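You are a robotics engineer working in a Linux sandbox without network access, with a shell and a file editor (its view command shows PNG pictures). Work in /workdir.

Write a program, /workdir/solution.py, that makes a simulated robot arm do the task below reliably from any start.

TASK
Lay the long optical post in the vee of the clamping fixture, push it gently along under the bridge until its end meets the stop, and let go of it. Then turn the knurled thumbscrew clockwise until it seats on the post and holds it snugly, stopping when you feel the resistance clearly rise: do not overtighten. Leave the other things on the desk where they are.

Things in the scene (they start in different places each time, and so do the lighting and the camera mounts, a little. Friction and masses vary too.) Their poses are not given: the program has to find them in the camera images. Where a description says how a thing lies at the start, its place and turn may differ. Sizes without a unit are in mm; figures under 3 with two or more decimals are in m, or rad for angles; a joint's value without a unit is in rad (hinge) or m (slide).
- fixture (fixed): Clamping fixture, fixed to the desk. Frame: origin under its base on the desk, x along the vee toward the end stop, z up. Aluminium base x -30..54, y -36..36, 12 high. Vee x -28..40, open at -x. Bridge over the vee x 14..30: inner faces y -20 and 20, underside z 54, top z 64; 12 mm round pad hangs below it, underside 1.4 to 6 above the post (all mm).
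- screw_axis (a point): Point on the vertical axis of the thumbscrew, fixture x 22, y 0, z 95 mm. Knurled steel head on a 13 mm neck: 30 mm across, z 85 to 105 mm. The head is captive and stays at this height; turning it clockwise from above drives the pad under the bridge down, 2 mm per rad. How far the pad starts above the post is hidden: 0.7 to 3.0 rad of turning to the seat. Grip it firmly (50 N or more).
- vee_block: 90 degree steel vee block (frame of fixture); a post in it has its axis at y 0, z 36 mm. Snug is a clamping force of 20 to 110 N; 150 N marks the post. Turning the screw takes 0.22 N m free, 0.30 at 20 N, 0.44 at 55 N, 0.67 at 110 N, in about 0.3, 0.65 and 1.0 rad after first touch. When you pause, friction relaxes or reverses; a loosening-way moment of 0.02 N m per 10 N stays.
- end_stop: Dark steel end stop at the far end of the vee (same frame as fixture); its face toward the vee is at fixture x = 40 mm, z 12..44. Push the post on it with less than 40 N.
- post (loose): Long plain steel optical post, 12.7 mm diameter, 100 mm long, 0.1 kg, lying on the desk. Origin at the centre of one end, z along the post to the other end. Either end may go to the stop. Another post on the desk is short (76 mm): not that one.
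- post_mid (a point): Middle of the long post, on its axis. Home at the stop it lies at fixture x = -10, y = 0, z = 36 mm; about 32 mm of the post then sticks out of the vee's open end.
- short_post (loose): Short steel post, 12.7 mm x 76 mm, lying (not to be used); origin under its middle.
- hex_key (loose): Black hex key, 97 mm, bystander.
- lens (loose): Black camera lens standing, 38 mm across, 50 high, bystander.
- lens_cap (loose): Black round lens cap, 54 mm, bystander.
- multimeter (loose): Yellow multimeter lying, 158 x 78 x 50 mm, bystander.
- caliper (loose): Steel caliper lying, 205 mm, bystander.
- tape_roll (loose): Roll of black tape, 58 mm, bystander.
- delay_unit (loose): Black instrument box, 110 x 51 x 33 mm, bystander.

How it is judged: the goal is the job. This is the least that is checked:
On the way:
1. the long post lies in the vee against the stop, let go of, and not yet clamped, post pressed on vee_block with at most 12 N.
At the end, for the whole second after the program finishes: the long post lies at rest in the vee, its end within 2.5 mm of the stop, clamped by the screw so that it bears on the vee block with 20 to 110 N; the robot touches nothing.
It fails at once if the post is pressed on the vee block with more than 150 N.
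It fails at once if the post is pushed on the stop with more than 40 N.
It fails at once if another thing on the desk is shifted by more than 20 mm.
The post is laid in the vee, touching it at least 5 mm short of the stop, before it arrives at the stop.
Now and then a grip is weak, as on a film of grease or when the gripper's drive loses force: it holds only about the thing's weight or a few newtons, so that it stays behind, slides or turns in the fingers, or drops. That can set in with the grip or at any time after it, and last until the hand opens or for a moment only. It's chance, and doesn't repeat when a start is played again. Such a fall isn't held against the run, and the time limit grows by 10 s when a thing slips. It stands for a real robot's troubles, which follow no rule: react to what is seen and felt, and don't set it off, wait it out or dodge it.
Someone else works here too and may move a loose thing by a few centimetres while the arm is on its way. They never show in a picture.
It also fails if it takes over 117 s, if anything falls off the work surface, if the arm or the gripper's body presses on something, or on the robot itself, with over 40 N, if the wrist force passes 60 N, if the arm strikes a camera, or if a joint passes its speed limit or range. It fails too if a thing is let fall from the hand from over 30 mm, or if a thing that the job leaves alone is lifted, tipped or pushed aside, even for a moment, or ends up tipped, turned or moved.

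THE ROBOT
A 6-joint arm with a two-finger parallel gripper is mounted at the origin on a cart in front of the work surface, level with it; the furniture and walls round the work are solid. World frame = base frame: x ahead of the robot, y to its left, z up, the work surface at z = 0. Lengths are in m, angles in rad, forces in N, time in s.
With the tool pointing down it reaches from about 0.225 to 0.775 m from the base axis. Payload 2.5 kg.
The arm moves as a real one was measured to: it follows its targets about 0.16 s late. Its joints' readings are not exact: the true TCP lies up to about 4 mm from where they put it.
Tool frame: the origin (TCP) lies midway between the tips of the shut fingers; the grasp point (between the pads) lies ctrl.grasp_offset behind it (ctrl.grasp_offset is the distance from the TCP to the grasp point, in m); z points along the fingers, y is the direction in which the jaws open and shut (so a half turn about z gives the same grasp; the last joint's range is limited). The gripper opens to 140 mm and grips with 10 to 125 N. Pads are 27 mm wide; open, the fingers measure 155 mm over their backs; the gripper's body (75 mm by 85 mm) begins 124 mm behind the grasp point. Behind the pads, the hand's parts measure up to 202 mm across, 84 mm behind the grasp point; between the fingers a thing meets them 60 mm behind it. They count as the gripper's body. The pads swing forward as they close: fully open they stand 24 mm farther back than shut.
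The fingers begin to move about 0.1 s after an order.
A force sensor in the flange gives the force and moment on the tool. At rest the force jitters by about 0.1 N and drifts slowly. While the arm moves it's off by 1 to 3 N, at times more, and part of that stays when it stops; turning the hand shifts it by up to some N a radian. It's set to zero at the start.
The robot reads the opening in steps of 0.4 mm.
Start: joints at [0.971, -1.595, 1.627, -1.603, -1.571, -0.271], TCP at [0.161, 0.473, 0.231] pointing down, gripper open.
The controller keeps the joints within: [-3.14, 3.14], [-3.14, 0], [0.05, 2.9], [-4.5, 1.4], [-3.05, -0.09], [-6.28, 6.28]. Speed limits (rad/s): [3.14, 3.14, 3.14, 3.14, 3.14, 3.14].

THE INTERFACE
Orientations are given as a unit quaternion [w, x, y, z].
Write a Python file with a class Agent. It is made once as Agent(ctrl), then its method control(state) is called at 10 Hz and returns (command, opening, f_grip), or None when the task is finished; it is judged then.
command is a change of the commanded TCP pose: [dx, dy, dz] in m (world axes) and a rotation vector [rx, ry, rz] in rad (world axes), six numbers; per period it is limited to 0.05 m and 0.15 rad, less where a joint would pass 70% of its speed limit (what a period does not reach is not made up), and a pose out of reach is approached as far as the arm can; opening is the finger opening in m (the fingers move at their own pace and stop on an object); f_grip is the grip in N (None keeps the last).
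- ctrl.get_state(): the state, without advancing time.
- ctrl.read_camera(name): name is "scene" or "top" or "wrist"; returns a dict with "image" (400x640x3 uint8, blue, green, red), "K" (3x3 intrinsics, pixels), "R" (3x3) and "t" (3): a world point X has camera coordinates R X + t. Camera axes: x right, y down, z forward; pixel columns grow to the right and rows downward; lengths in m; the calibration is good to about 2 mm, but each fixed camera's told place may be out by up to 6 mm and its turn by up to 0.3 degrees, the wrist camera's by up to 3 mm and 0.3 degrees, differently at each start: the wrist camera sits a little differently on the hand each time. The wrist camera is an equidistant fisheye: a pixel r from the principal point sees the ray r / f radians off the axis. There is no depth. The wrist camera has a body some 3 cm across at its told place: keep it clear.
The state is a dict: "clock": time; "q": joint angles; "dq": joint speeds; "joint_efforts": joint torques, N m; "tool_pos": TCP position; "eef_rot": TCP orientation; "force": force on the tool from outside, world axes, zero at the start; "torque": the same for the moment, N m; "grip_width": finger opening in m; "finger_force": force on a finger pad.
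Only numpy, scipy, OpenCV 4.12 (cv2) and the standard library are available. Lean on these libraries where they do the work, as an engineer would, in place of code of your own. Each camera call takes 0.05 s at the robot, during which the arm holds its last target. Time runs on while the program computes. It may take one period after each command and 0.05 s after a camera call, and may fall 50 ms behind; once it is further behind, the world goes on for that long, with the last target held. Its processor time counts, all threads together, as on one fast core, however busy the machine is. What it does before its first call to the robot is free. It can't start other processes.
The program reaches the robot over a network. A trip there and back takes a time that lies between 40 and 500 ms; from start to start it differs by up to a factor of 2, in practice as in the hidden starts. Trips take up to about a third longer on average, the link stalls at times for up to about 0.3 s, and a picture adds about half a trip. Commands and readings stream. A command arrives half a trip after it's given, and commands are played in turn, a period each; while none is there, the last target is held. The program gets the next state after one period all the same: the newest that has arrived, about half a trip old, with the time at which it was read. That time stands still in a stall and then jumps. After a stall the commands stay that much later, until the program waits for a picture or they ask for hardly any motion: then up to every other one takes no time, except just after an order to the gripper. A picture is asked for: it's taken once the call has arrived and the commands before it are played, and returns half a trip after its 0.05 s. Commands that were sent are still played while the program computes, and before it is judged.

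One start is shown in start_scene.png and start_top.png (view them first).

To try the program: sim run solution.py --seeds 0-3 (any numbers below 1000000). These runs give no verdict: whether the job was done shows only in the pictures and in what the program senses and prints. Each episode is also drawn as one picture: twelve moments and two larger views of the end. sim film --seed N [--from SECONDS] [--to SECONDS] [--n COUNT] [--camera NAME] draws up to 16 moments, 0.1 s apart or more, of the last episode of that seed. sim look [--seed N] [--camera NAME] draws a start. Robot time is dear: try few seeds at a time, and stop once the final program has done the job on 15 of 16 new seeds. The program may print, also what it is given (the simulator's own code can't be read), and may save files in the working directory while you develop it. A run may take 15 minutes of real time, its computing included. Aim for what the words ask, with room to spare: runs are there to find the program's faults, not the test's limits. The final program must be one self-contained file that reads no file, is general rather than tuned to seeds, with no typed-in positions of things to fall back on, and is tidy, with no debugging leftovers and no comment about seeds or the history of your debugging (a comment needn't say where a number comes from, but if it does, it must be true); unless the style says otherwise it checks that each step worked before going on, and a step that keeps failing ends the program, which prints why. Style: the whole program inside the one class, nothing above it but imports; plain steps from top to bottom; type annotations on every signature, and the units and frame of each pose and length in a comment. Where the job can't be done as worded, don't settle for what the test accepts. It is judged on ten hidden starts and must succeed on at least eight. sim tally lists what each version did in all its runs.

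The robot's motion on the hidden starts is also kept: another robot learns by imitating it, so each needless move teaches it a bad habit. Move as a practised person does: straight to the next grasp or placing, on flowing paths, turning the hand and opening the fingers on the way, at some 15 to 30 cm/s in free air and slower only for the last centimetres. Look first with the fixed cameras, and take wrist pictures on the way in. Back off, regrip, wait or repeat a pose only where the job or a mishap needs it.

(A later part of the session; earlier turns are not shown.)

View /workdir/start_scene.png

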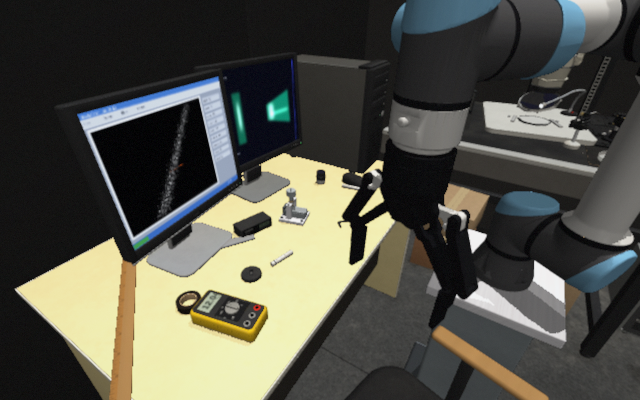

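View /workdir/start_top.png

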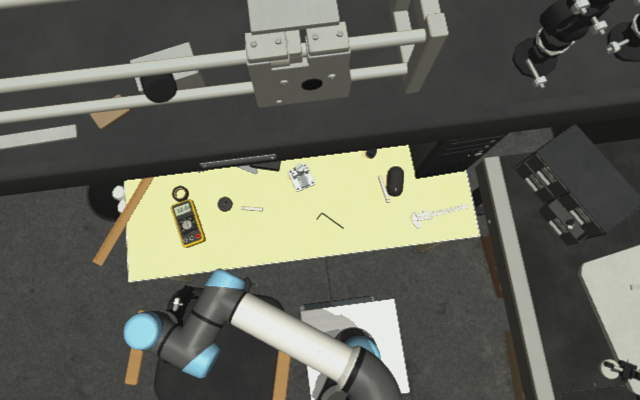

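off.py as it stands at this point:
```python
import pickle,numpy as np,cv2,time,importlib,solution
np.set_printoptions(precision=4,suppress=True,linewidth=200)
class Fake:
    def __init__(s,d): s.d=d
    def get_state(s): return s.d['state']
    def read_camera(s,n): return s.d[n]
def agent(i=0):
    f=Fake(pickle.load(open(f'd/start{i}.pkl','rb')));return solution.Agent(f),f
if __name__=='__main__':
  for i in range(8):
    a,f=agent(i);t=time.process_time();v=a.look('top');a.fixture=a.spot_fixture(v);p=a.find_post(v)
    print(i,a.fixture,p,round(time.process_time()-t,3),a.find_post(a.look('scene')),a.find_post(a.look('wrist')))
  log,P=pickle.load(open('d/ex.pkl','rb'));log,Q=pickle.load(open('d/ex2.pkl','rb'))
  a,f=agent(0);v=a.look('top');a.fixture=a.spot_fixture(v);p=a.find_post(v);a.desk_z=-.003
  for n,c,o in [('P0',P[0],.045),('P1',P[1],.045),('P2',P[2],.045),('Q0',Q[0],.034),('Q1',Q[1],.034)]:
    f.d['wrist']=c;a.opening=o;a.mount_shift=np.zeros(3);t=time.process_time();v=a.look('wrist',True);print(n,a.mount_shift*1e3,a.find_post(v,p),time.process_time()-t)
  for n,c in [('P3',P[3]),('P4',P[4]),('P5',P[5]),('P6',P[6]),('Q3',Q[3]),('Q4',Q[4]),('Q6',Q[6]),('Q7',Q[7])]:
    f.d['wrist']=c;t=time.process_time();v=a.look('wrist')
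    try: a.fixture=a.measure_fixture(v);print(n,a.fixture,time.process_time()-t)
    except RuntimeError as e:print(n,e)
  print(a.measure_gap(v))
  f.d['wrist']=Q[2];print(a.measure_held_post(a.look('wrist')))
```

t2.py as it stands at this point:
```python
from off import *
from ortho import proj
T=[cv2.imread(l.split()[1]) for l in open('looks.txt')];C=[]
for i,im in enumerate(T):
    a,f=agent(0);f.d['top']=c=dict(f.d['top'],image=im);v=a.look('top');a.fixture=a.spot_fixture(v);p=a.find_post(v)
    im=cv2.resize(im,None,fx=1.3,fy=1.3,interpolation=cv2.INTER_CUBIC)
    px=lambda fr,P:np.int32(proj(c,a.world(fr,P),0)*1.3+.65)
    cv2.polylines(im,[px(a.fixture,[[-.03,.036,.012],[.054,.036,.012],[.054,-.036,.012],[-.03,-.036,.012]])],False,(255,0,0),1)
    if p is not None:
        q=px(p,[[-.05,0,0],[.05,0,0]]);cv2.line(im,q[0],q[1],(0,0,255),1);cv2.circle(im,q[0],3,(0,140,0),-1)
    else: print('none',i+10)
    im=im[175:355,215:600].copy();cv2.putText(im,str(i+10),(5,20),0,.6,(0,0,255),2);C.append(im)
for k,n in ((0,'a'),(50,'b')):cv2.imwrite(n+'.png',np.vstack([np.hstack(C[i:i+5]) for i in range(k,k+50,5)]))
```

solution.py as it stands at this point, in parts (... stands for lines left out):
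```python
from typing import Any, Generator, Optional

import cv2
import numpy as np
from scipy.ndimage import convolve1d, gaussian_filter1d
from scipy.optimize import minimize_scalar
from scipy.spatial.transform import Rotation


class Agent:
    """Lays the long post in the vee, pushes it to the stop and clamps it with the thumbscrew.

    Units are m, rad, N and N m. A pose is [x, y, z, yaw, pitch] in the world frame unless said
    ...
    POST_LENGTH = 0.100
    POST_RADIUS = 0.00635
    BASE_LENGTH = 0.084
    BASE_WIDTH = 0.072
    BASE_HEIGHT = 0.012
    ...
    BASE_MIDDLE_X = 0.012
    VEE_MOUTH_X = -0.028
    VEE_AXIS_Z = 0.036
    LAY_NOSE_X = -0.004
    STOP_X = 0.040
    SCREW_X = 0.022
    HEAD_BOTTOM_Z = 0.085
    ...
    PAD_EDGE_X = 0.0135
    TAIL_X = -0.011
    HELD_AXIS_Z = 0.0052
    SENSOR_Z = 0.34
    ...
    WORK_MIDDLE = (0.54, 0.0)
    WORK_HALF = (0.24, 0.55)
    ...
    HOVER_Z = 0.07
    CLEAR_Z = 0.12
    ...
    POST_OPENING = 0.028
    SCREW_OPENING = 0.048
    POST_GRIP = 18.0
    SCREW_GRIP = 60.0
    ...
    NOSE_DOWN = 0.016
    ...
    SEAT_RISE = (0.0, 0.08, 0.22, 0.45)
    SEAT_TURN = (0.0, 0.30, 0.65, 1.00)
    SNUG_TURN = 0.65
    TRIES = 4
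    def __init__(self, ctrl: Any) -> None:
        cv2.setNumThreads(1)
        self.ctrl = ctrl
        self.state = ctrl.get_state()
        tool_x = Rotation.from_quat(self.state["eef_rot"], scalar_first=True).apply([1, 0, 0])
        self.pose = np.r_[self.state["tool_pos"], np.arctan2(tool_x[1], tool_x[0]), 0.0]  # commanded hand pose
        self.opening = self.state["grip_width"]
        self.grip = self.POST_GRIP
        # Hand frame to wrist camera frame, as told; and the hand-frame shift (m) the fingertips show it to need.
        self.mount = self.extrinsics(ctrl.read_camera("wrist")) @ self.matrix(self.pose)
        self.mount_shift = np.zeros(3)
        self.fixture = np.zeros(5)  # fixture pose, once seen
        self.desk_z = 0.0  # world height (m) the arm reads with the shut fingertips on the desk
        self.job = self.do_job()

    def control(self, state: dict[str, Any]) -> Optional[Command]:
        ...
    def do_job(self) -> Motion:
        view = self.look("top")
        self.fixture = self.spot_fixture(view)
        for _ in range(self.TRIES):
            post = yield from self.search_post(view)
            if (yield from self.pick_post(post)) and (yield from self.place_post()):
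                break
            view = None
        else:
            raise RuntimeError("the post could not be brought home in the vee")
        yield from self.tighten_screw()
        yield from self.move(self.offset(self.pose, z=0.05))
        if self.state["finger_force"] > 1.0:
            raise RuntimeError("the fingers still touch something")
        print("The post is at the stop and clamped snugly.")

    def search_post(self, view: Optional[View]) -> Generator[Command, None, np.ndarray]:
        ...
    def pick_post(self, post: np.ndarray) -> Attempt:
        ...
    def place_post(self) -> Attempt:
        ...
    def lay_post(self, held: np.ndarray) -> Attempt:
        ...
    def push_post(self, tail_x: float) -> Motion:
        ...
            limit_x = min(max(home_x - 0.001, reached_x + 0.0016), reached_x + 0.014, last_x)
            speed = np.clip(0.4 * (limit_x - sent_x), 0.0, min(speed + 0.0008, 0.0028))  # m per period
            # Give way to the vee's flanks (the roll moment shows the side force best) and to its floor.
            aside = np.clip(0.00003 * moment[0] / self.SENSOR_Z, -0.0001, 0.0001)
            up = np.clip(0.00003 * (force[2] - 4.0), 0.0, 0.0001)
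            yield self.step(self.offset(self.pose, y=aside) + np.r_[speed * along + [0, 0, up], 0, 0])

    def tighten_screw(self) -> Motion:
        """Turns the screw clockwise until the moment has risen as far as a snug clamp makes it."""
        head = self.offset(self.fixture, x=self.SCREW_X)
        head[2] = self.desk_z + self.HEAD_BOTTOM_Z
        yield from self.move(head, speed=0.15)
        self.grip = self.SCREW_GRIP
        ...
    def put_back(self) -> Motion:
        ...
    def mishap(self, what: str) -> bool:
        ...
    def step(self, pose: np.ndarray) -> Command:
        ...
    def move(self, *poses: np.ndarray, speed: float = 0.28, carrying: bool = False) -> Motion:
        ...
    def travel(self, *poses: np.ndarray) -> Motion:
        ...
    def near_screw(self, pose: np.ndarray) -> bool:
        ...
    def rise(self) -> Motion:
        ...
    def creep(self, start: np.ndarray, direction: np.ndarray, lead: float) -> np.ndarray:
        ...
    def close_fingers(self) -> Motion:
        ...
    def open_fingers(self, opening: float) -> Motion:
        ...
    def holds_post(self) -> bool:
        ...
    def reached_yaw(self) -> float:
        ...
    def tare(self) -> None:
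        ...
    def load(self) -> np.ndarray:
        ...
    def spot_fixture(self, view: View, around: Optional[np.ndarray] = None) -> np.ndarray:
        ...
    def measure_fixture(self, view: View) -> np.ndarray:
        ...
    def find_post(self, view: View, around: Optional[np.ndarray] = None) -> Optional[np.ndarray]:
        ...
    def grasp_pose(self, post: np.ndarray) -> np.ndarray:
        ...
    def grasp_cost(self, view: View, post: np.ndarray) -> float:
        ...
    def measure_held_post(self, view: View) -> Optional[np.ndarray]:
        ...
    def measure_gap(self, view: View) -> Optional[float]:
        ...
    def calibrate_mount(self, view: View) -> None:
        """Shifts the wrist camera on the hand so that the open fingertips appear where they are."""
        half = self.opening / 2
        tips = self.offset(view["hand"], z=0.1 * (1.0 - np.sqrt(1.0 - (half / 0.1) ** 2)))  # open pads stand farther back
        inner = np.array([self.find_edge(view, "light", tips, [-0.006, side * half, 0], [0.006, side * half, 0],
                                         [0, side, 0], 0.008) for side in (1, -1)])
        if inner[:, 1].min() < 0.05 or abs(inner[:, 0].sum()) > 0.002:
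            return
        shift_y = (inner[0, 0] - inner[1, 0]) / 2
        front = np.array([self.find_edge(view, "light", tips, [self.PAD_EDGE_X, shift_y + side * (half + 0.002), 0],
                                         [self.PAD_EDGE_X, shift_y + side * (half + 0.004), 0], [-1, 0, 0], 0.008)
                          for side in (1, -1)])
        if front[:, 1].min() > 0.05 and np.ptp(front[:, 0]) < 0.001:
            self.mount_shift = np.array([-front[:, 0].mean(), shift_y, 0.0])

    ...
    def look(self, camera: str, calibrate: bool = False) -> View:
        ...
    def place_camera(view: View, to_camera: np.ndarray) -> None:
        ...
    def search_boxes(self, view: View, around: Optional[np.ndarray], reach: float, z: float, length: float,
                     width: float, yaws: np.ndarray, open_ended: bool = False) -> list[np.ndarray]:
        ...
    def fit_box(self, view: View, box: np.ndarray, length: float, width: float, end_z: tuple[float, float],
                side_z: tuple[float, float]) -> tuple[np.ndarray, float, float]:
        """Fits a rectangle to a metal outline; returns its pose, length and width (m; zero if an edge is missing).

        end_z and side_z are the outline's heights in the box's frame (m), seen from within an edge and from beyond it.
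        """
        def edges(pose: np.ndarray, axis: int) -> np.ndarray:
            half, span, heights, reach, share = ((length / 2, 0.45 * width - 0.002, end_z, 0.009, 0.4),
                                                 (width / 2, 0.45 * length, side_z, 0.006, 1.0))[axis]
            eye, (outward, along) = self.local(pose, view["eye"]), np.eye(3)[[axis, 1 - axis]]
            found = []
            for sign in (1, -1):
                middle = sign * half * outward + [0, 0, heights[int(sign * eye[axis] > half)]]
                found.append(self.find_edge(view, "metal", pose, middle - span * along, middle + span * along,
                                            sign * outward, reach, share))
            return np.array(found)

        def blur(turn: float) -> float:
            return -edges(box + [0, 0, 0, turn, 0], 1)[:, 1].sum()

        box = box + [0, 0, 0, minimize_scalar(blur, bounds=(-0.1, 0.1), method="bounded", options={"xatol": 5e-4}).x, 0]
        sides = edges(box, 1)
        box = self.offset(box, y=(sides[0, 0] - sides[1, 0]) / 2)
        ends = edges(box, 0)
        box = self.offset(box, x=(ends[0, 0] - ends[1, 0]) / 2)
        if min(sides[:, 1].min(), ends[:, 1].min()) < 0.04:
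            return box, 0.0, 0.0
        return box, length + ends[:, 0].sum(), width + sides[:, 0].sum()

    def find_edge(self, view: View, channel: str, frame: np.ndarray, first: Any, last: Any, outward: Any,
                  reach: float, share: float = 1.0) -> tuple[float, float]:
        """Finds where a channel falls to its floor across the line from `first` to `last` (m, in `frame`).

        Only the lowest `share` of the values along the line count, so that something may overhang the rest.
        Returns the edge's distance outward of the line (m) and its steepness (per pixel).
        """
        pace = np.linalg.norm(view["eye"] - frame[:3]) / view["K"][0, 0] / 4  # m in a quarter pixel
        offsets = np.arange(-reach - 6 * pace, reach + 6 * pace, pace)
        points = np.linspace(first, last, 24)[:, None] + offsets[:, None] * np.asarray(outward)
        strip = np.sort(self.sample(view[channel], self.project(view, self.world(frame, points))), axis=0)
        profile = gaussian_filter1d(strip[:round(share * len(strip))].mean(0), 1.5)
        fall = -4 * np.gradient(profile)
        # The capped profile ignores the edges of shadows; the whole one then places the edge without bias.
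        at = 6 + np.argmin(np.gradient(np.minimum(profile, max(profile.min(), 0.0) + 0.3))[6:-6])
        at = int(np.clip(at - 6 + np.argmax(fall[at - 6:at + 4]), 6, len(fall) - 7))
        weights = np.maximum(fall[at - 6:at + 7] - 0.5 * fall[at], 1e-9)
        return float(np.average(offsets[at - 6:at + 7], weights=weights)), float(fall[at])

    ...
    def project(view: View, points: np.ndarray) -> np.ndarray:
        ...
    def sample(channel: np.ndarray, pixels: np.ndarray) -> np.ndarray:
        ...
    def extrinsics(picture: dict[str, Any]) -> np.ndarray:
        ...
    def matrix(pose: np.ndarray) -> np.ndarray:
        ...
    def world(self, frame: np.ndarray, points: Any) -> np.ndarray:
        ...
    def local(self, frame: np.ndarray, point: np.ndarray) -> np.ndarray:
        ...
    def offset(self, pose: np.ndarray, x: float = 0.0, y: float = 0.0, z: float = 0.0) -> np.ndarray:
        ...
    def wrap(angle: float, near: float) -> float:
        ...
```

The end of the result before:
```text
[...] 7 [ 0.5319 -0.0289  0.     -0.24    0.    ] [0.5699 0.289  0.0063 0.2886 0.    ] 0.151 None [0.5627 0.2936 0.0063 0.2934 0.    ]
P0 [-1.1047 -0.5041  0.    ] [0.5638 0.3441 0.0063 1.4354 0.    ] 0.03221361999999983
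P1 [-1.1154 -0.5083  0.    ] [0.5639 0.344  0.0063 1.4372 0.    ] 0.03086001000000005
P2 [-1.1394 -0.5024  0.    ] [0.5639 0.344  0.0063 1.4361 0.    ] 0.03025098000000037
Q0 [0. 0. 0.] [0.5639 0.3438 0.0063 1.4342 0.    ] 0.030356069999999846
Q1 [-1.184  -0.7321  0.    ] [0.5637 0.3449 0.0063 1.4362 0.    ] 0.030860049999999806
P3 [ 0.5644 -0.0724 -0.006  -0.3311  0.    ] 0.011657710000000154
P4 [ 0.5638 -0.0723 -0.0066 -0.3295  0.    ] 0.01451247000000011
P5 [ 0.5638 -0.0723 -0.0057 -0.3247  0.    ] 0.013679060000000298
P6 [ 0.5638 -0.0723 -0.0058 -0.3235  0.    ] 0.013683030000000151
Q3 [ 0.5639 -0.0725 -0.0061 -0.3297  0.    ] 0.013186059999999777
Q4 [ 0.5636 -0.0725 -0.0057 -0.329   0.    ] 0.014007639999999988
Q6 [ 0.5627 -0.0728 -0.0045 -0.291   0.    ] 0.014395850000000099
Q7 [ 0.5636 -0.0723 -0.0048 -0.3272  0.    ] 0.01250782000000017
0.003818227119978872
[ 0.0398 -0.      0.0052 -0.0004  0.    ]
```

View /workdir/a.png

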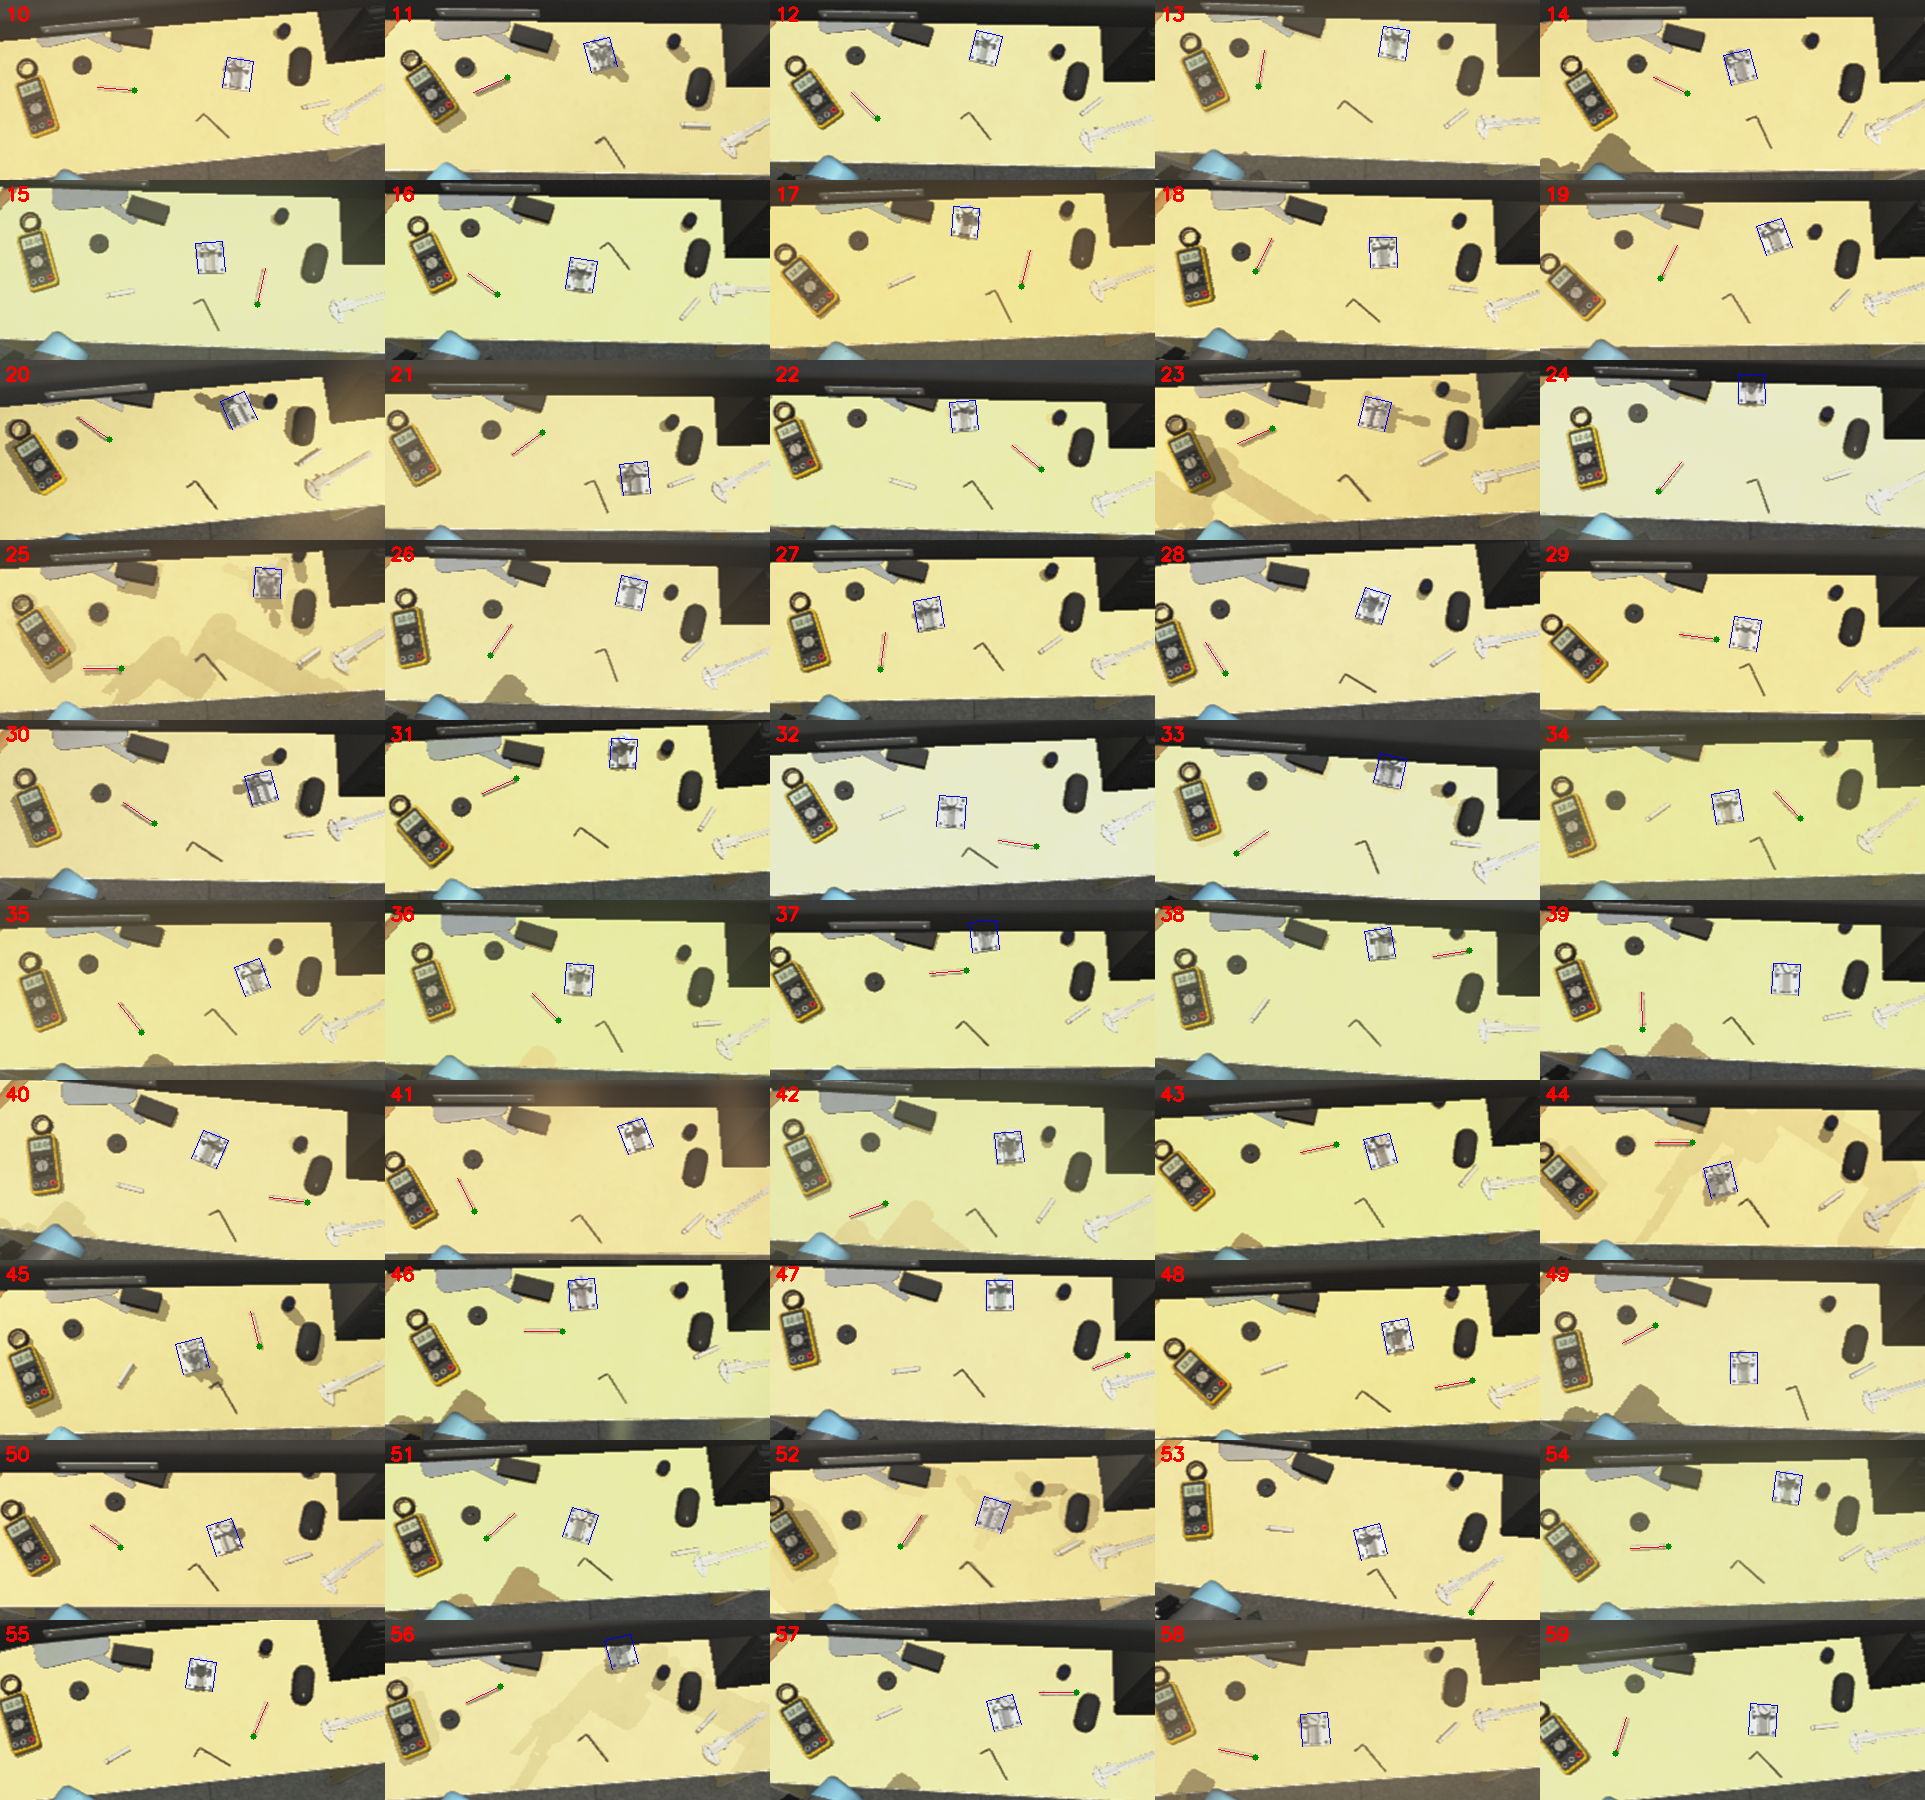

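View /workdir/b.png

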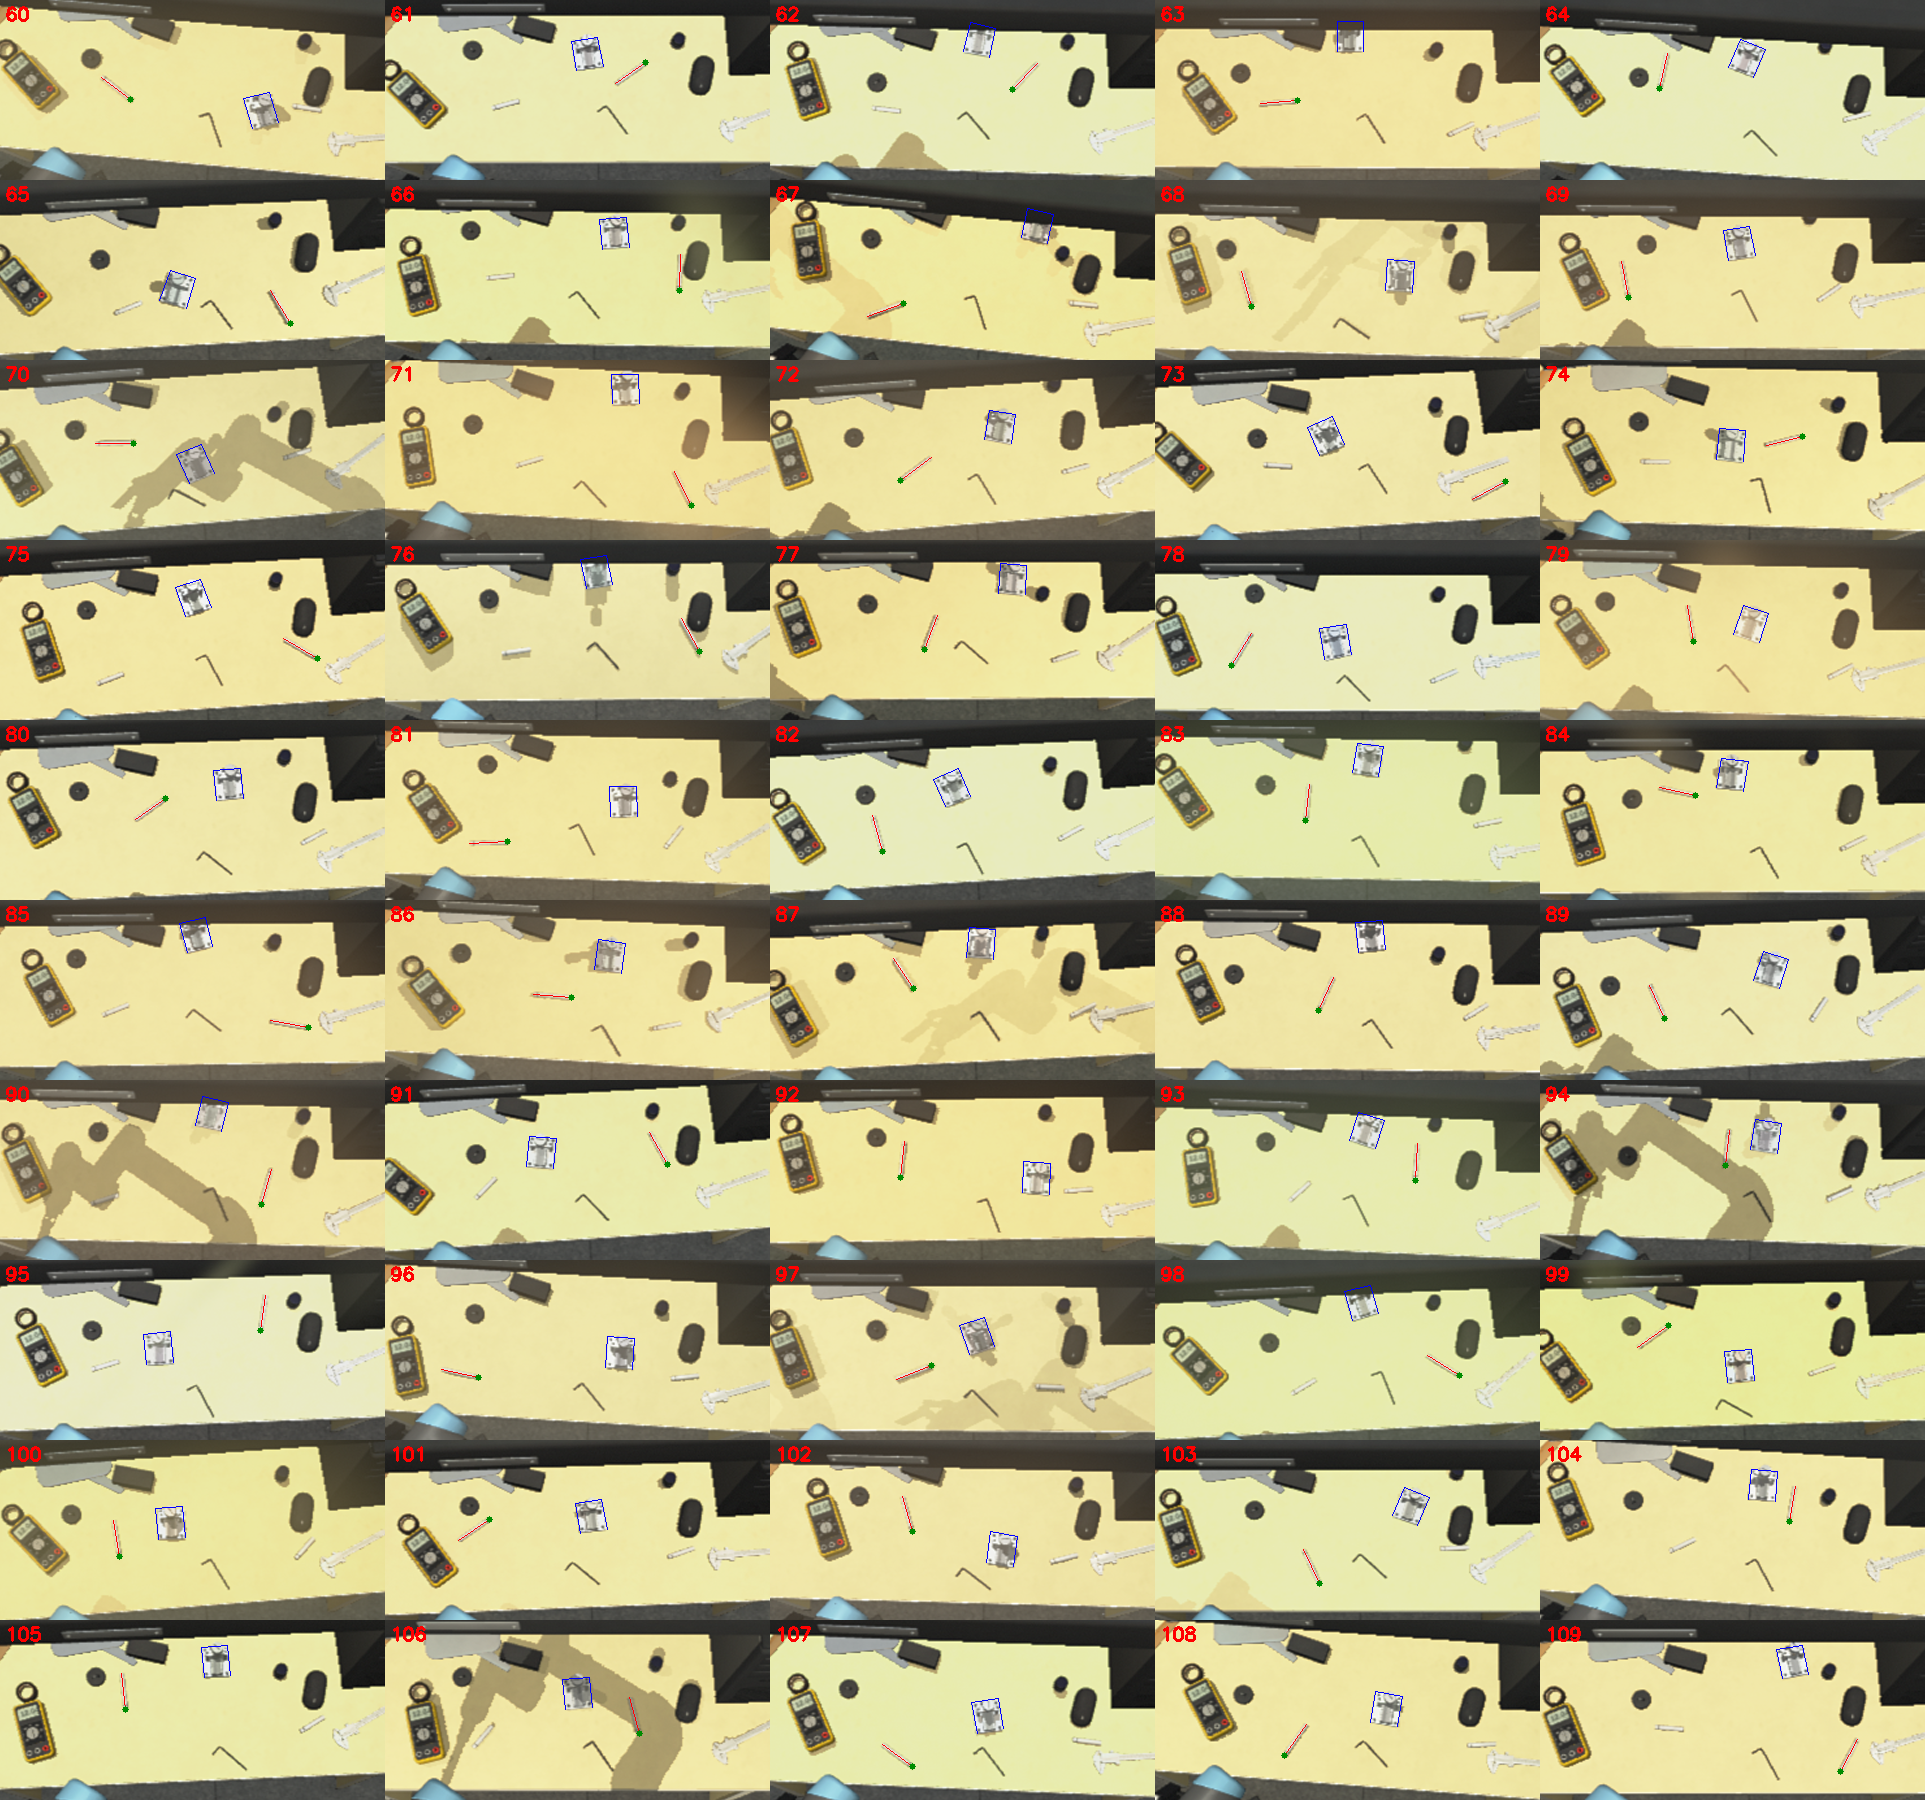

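```bash
cd /workdir; python3 - <<'E'
s=open('solution.py').read()
a=s.index("        def edges(pose");b=s.index("    def find_edge")
s=s[:a]+'''        eye = self.local(box, view["eye"])
        marks = np.linspace(-0.46 * length, 0.46 * length, 8)
        middles = (marks[:-1] + marks[1:]) / 2
        first, second = np.triu_indices(len(middles), 3)
        for _ in range(2):
            # The long sides in short pieces, by medians: a piece may be hidden by a part that sticks out.
            sides = []
            for sign in (1, -1):
                y, z = sign * width / 2, side_z[int(sign * eye[1] > width / 2)]
                sides.append([self.find_edge(view, "metal", box, [a, y, z], [b, y, z], [0, sign, 0], 0.006)
                              for a, b in zip(marks[:-1], marks[1:])])
            sides = np.array(sides)
            across = sides[..., 0] * [[1], [-1]]
            slope = np.median((across[:, second] - across[:, first]) / (middles[second] - middles[first]))
            left, right = np.median(across - slope * middles, axis=1)
            box = self.offset(box, y=(left + right) / 2) + [0, 0, 0, np.arctan(slope), 0]
        ends, span = [], 0.45 * width - 0.002
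        for sign in (1, -1):
            x, z = sign * length / 2, end_z[int(sign * eye[0] > length / 2)]
            ends.append(self.find_edge(view, "metal", box, [x, -span, z], [x, span, z], [sign, 0, 0], 0.009, 0.4))
        (front, front_strength), (back, back_strength) = ends
        if min(*np.median(sides[..., 1], axis=1), front_strength, back_strength) < 0.03:
            return box, 0.0, 0.0
        return self.offset(box, x=(front - back) / 2), length + front + back, width + left - right

'''+s[b:]
s=s.replace("from scipy.optimize import minimize_scalar\n","")
open('solution.py','w').write(s)
E
python3 off.py; python3 t2.py
cat > wrap.txt <<'E'

import pickle, os, time
Base = Agent
class Agent(Base):
    def __init__(s, ctrl):
        s.log=[]; s.pics=[]
        outer=s
        class C:
            def get_state(_): return ctrl.get_state()
            def read_camera(_, n):
                p=ctrl.read_camera(n); outer.pics.append((n,p,getattr(outer,'state',None),{k:np.copy(getattr(outer,k,0)) for k in('fixture','desk_z','opening','mount_shift','pose')})); return p
        s.s0=ctrl.get_state()
        super().__init__(C())
    def P(s,*a):
        with np.printoptions(precision=1,suppress=True): print('  %.1f'%s.state['clock'],*a)
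    def fit_box(s,v,b,l,w,*k):
        r=super().fit_box(v,b,l,w,*k)
        if v['fisheye']: s.P('box',r[0][:4]*1e3,'%.1f x %.1f'%(r[1]*1e3,r[2]*1e3))
        return r
    def measure_fixture(s,v):
        r=super().measure_fixture(v); s.P('fix',r[:4]*1e3,'desk %.1f'%(s.desk_z*1e3),'shift',s.mount_shift*1e3); return r
    def measure_held_post(s,v):
        r=super().measure_held_post(v); s.P('held',None if r is None else r*1e3); return r
    def measure_gap(s,v,*a):
        r=super().measure_gap(v,*a); s.P('gap',r and round(r*1e3,2)); return r
    def control(s,st):
        r=super().control(st)
        g=s.job; names=[]; loc={}
        while g is not None and g.gi_frame is not None:
            names.append(g.gi_code.co_name); loc.update({k:v for k,v in g.gi_frame.f_locals.items() if k in('seated','turned','rise','level_z','home_x')}); g=g.gi_yieldfrom
        s.log.append(dict(st,pose=s.pose.copy(),tag=names,loc=loc,zero=getattr(s,'zero',np.zeros((2,3))),fix=s.fixture.copy()))
        if r is None:
            n=len([f for f in os.listdir('d') if f.startswith('run')])
            pickle.dump((s.log,s.pics,s.s0),open(f'd/run{n}.pkl','wb'))
            T=[l for l in s.log if 'tighten_screw' in l['tag'] and l['tag'][-1]!='move']
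            U=[l for l in s.log if 'push_post' in l['tag']]
            ld=lambda l:(np.array([l['force'],l['torque']])-l['zero'])@s.matrix(l['fix'])[:3,:3]
            if T and U:
                tz=np.array([ld(l)[1,2] for l in T]); i=s.log.index(U[-1]) if 0 else max(k for k,l in enumerate(s.log) if 'push_post' in l['tag'])
                F=np.array([ld(l)[0] for l in U+s.log[i:i+6]])
                s.P('run',n,'push Fx %.1f Fz %.1f'%(F[:,0].min(),F[:,2].max()),'Tz med %.3f max %.3f'%(np.median(tz[5:18]),tz.max()),'side %.1f'%max(np.linalg.norm(ld(l)[1,:2])/.34 for l in T),{k:round(float(v),2) for k,v in T[-1]['loc'].items()})
        return r
E
cat > dev.sh <<'E'
cat solution.py wrap.txt $2 > dev.py; sim run dev.py --seeds $1
E
cat > show.py <<'E'
import pickle,sys,numpy as np
from solution import Agent as A
np.set_printoptions(precision=2,suppress=True,linewidth=220)
log,P,_=pickle.load(open(f'd/run{sys.argv[1]}.pkl','rb'));t0,t1=map(float,sys.argv[2:4]);k=int(sys.argv[4]) if len(sys.argv)>4 else 1
for l in log[::k]:
    if t0<=l['clock']<=t1:
        R=A.matrix(l['fix'])[:3,:3];w=(np.array([l['force'],l['torque']])-l['zero'])@R
        print('%.2f'%l['clock'],(l['tag'] or [''])[-1][:6],(np.r_[(l['pose'][:3]-[*l['fix'][:2],0])@R]*1e3).round(1),((l['tool_pos']-l['pose'][:3])@R*1e3).round(1),'%.2f'%l['pose'][3],w[0].round(1),w[1],'w%.1f f%.0f'%(l['grip_width']*1e3,l['finger_force']),*['%s=%.4f'%(a[0],b) for a,b in l['loc'].items()])
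E
sh dev.sh 0-1
```

```text
0 [ 0.5676 -0.0755  0.     -0.32    0.    ] [0.5709 0.3424 0.0063 1.4185 0.    ] 0.187 [0.561  0.3409 0.0063 1.4202 0.    ] [0.5592 0.3488 0.0063 1.4429 0.    ]
1 [0.4862 0.1307 0.     0.32   0.    ] [0.4373 0.3578 0.0063 0.2534 0.    ] 0.118 [0.4423 0.353  0.0063 0.2543 0.    ] [0.4355 0.3541 0.0063 0.2656 0.    ]
2 [ 0.6588  0.0605  0.     -0.24    0.    ] [0.4133 0.1653 0.0063 0.7348 0.    ] 0.107 None None
3 [0.4484 0.0408 0.     0.08   0.    ] [0.4182 0.2746 0.0063 2.1931 0.    ] 0.132 [0.4203 0.2811 0.0063 2.1969 0.    ] [0.4153 0.2848 0.0063 2.2006 0.    ]
4 [ 0.649   0.0366  0.     -0.32    0.    ] [ 0.4971  0.1913  0.0063 -0.2734  0.    ] 0.125 [ 0.505   0.1878  0.0063 -0.2691  0.    ] [ 0.5002  0.2001  0.0063 -0.2581  0.    ]
5 [0.5298 0.142  0.     0.32   0.    ] [0.4895 0.346  0.0063 0.024  0.    ] 0.112 [0.496  0.3462 0.0063 0.0306 0.    ] [0.4868 0.3538 0.0063 0.0376 0.    ]
6 [ 0.4546  0.1241  0.     -0.4     0.    ] [0.5215 0.2272 0.0063 1.3384 0.    ] 0.114 [0.5269 0.2262 0.0063 1.3343 0.    ] [0.5185 0.2333 0.0063 1.3499 0.    ]
7 [ 0.5319 -0.0289  0.     -0.24    0.    ] [0.5699 0.2891 0.0063 0.2878 0.    ] 0.123 [0.561  0.2899 0.0063 0.2795 0.    ] [0.5628 0.2935 0.0063 0.2958 0.    ]
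P0 [-1.1047 -0.5041  0.    ] [0.5638 0.344  0.0063 1.4355 0.    ] 0.030607579999999857
P1 [-1.1154 -0.5083  0.    ] [0.5639 0.344  0.0063 1.4363 0.    ] 0.029247440000000235
P2 [-1.1394 -0.5024  0.    ] [0.5639 0.344  0.0063 1.4372 0.    ] 0.02944205000000011
Q0 [0. 0. 0.] [0.5638 0.3438 0.0063 1.4354 0.    ] 0.02840226999999995
Q1 [-1.184  -0.7321  0.    ] [0.5637 0.3449 0.0063 1.4364 0.    ] 0.0302458200000002
P3 [ 0.5644 -0.0724 -0.0058 -0.3286  0.    ] 0.011757100000000076
P4 [ 0.5638 -0.0723 -0.0065 -0.3274  0.    ] 0.012007380000000012
P5 [ 0.5638 -0.0724 -0.006  -0.328   0.    ] 0.012016769999999788
P6 [ 0.5638 -0.0724 -0.0061 -0.3277  0.    ] 0.012064349999999724
Q3 [ 0.5639 -0.0725 -0.0062 -0.3294  0.    ] 0.012197190000000191
Q4 [ 0.5636 -0.0725 -0.0057 -0.3284  0.    ] 0.012802430000000253
Q6 [ 0.5633 -0.0728 -0.0056 -0.3247  0.    ] 0.012854470000000173
Q7 [ 0.5636 -0.0724 -0.0049 -0.3262  0.    ] 0.012805629999999901
0.0038343551967274566
[ 0.0398 -0.      0.0052 -0.0027  0.    ]
seed 0: ran (29.34 s, 0.08 s of it while the program computed)
  peaks (forces smoothed over 0.04 s; joint_speed as a share of its limit): {'wrist_N': 25.34, 'joint_speed': 0.28}
  printed:
      2.9 box [ 563.3  344.7    6.3 1435.8] 98.3 x 11.7
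      9.6 box [ 575.7  -76.3    9.  -328. ] 83.7 x 71.1
      9.6 fix [ 564.5  -72.9   -5.7 -328. ] desk -3.0 shift [-1.3 -0.4  0. ]
      9.6 box [ 535.5    1.8  124.9 -277.8] 99.2 x 12.0
      9.6 held [39.3 -0.1  5.2 -0.6  0. ]
      17.6 box [ 575.   -76.8    9.  -324.6] 83.3 x 71.3
      17.6 fix [ 563.5  -72.9   -5.7 -324.6] desk -3.0 shift [-1.3 -0.5  0. ]
      17.6 gap 0.34
    The post is at the stop and clamped snugly.
      27.7 run 0 push Fx -9.6 Fz 2.5 Tz med 0.188 max 0.592 side 11.5 {'turned': 4.2, 'seated': 0.64, 'rise': 0.21}
seed 1: ran (38.68 s, 0.09 s of it while the program computed)
  peaks (forces smoothed over 0.04 s; joint_speed as a share of its limit): {'wrist_N': 37.58, 'joint_speed': 0.28}
  printed:
      2.4 box [438.8 350.7   6.3 263.9] 98.0 x 11.7
      8.1 box [498.2 129.9   9.1 321.1] 83.2 x 70.9
      8.1 fix [487.4 125.6  -7.  321.1] desk -2.9 shift [-0.2  2.2  0. ]
      8.1 held None
    12.8 s: the post slid or turned in the fingers
      12.8 box [439.  350.7   6.3 259. ] 98.3 x 11.6
      14.0 box [438.5 350.7   6.3 259.5] 98.0 x 11.7
      19.6 box [498.2 129.9   9.2 320.1] 83.0 x 71.1
      19.6 fix [487.4 125.7  -6.8 320.1] desk -2.8 shift [-0.1  2.2  0. ]
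      19.6 box [420.4 171.  118.  312.8] 98.8 x 11.9
      19.6 held [39.8 -0.1  5.2 -4.1  0. ]
      27.8 box [498.3 129.2   9.2 324.1] 83.0 x 70.9
      27.8 fix [486.7 125.4  -6.7 324.1] desk -2.8 shift [-0.6  2.1  0. ]
      27.8 gap 0.3
    32.7 s: the fingers slipped on the screw head
    The post is at the stop and clamped snugly.
      37.1 run 1 push Fx -10.5 Fz 6.4 Tz med 0.186 max 0.370 side 11.8 {'turned': 2.9, 'seated': 0.64, 'rise': 0.22}
seed 0 drawn, picture: /workdir/pics/film_12_0.png
seed 1 drawn, picture: /workdir/pics/film_12_1.png
2 run
```

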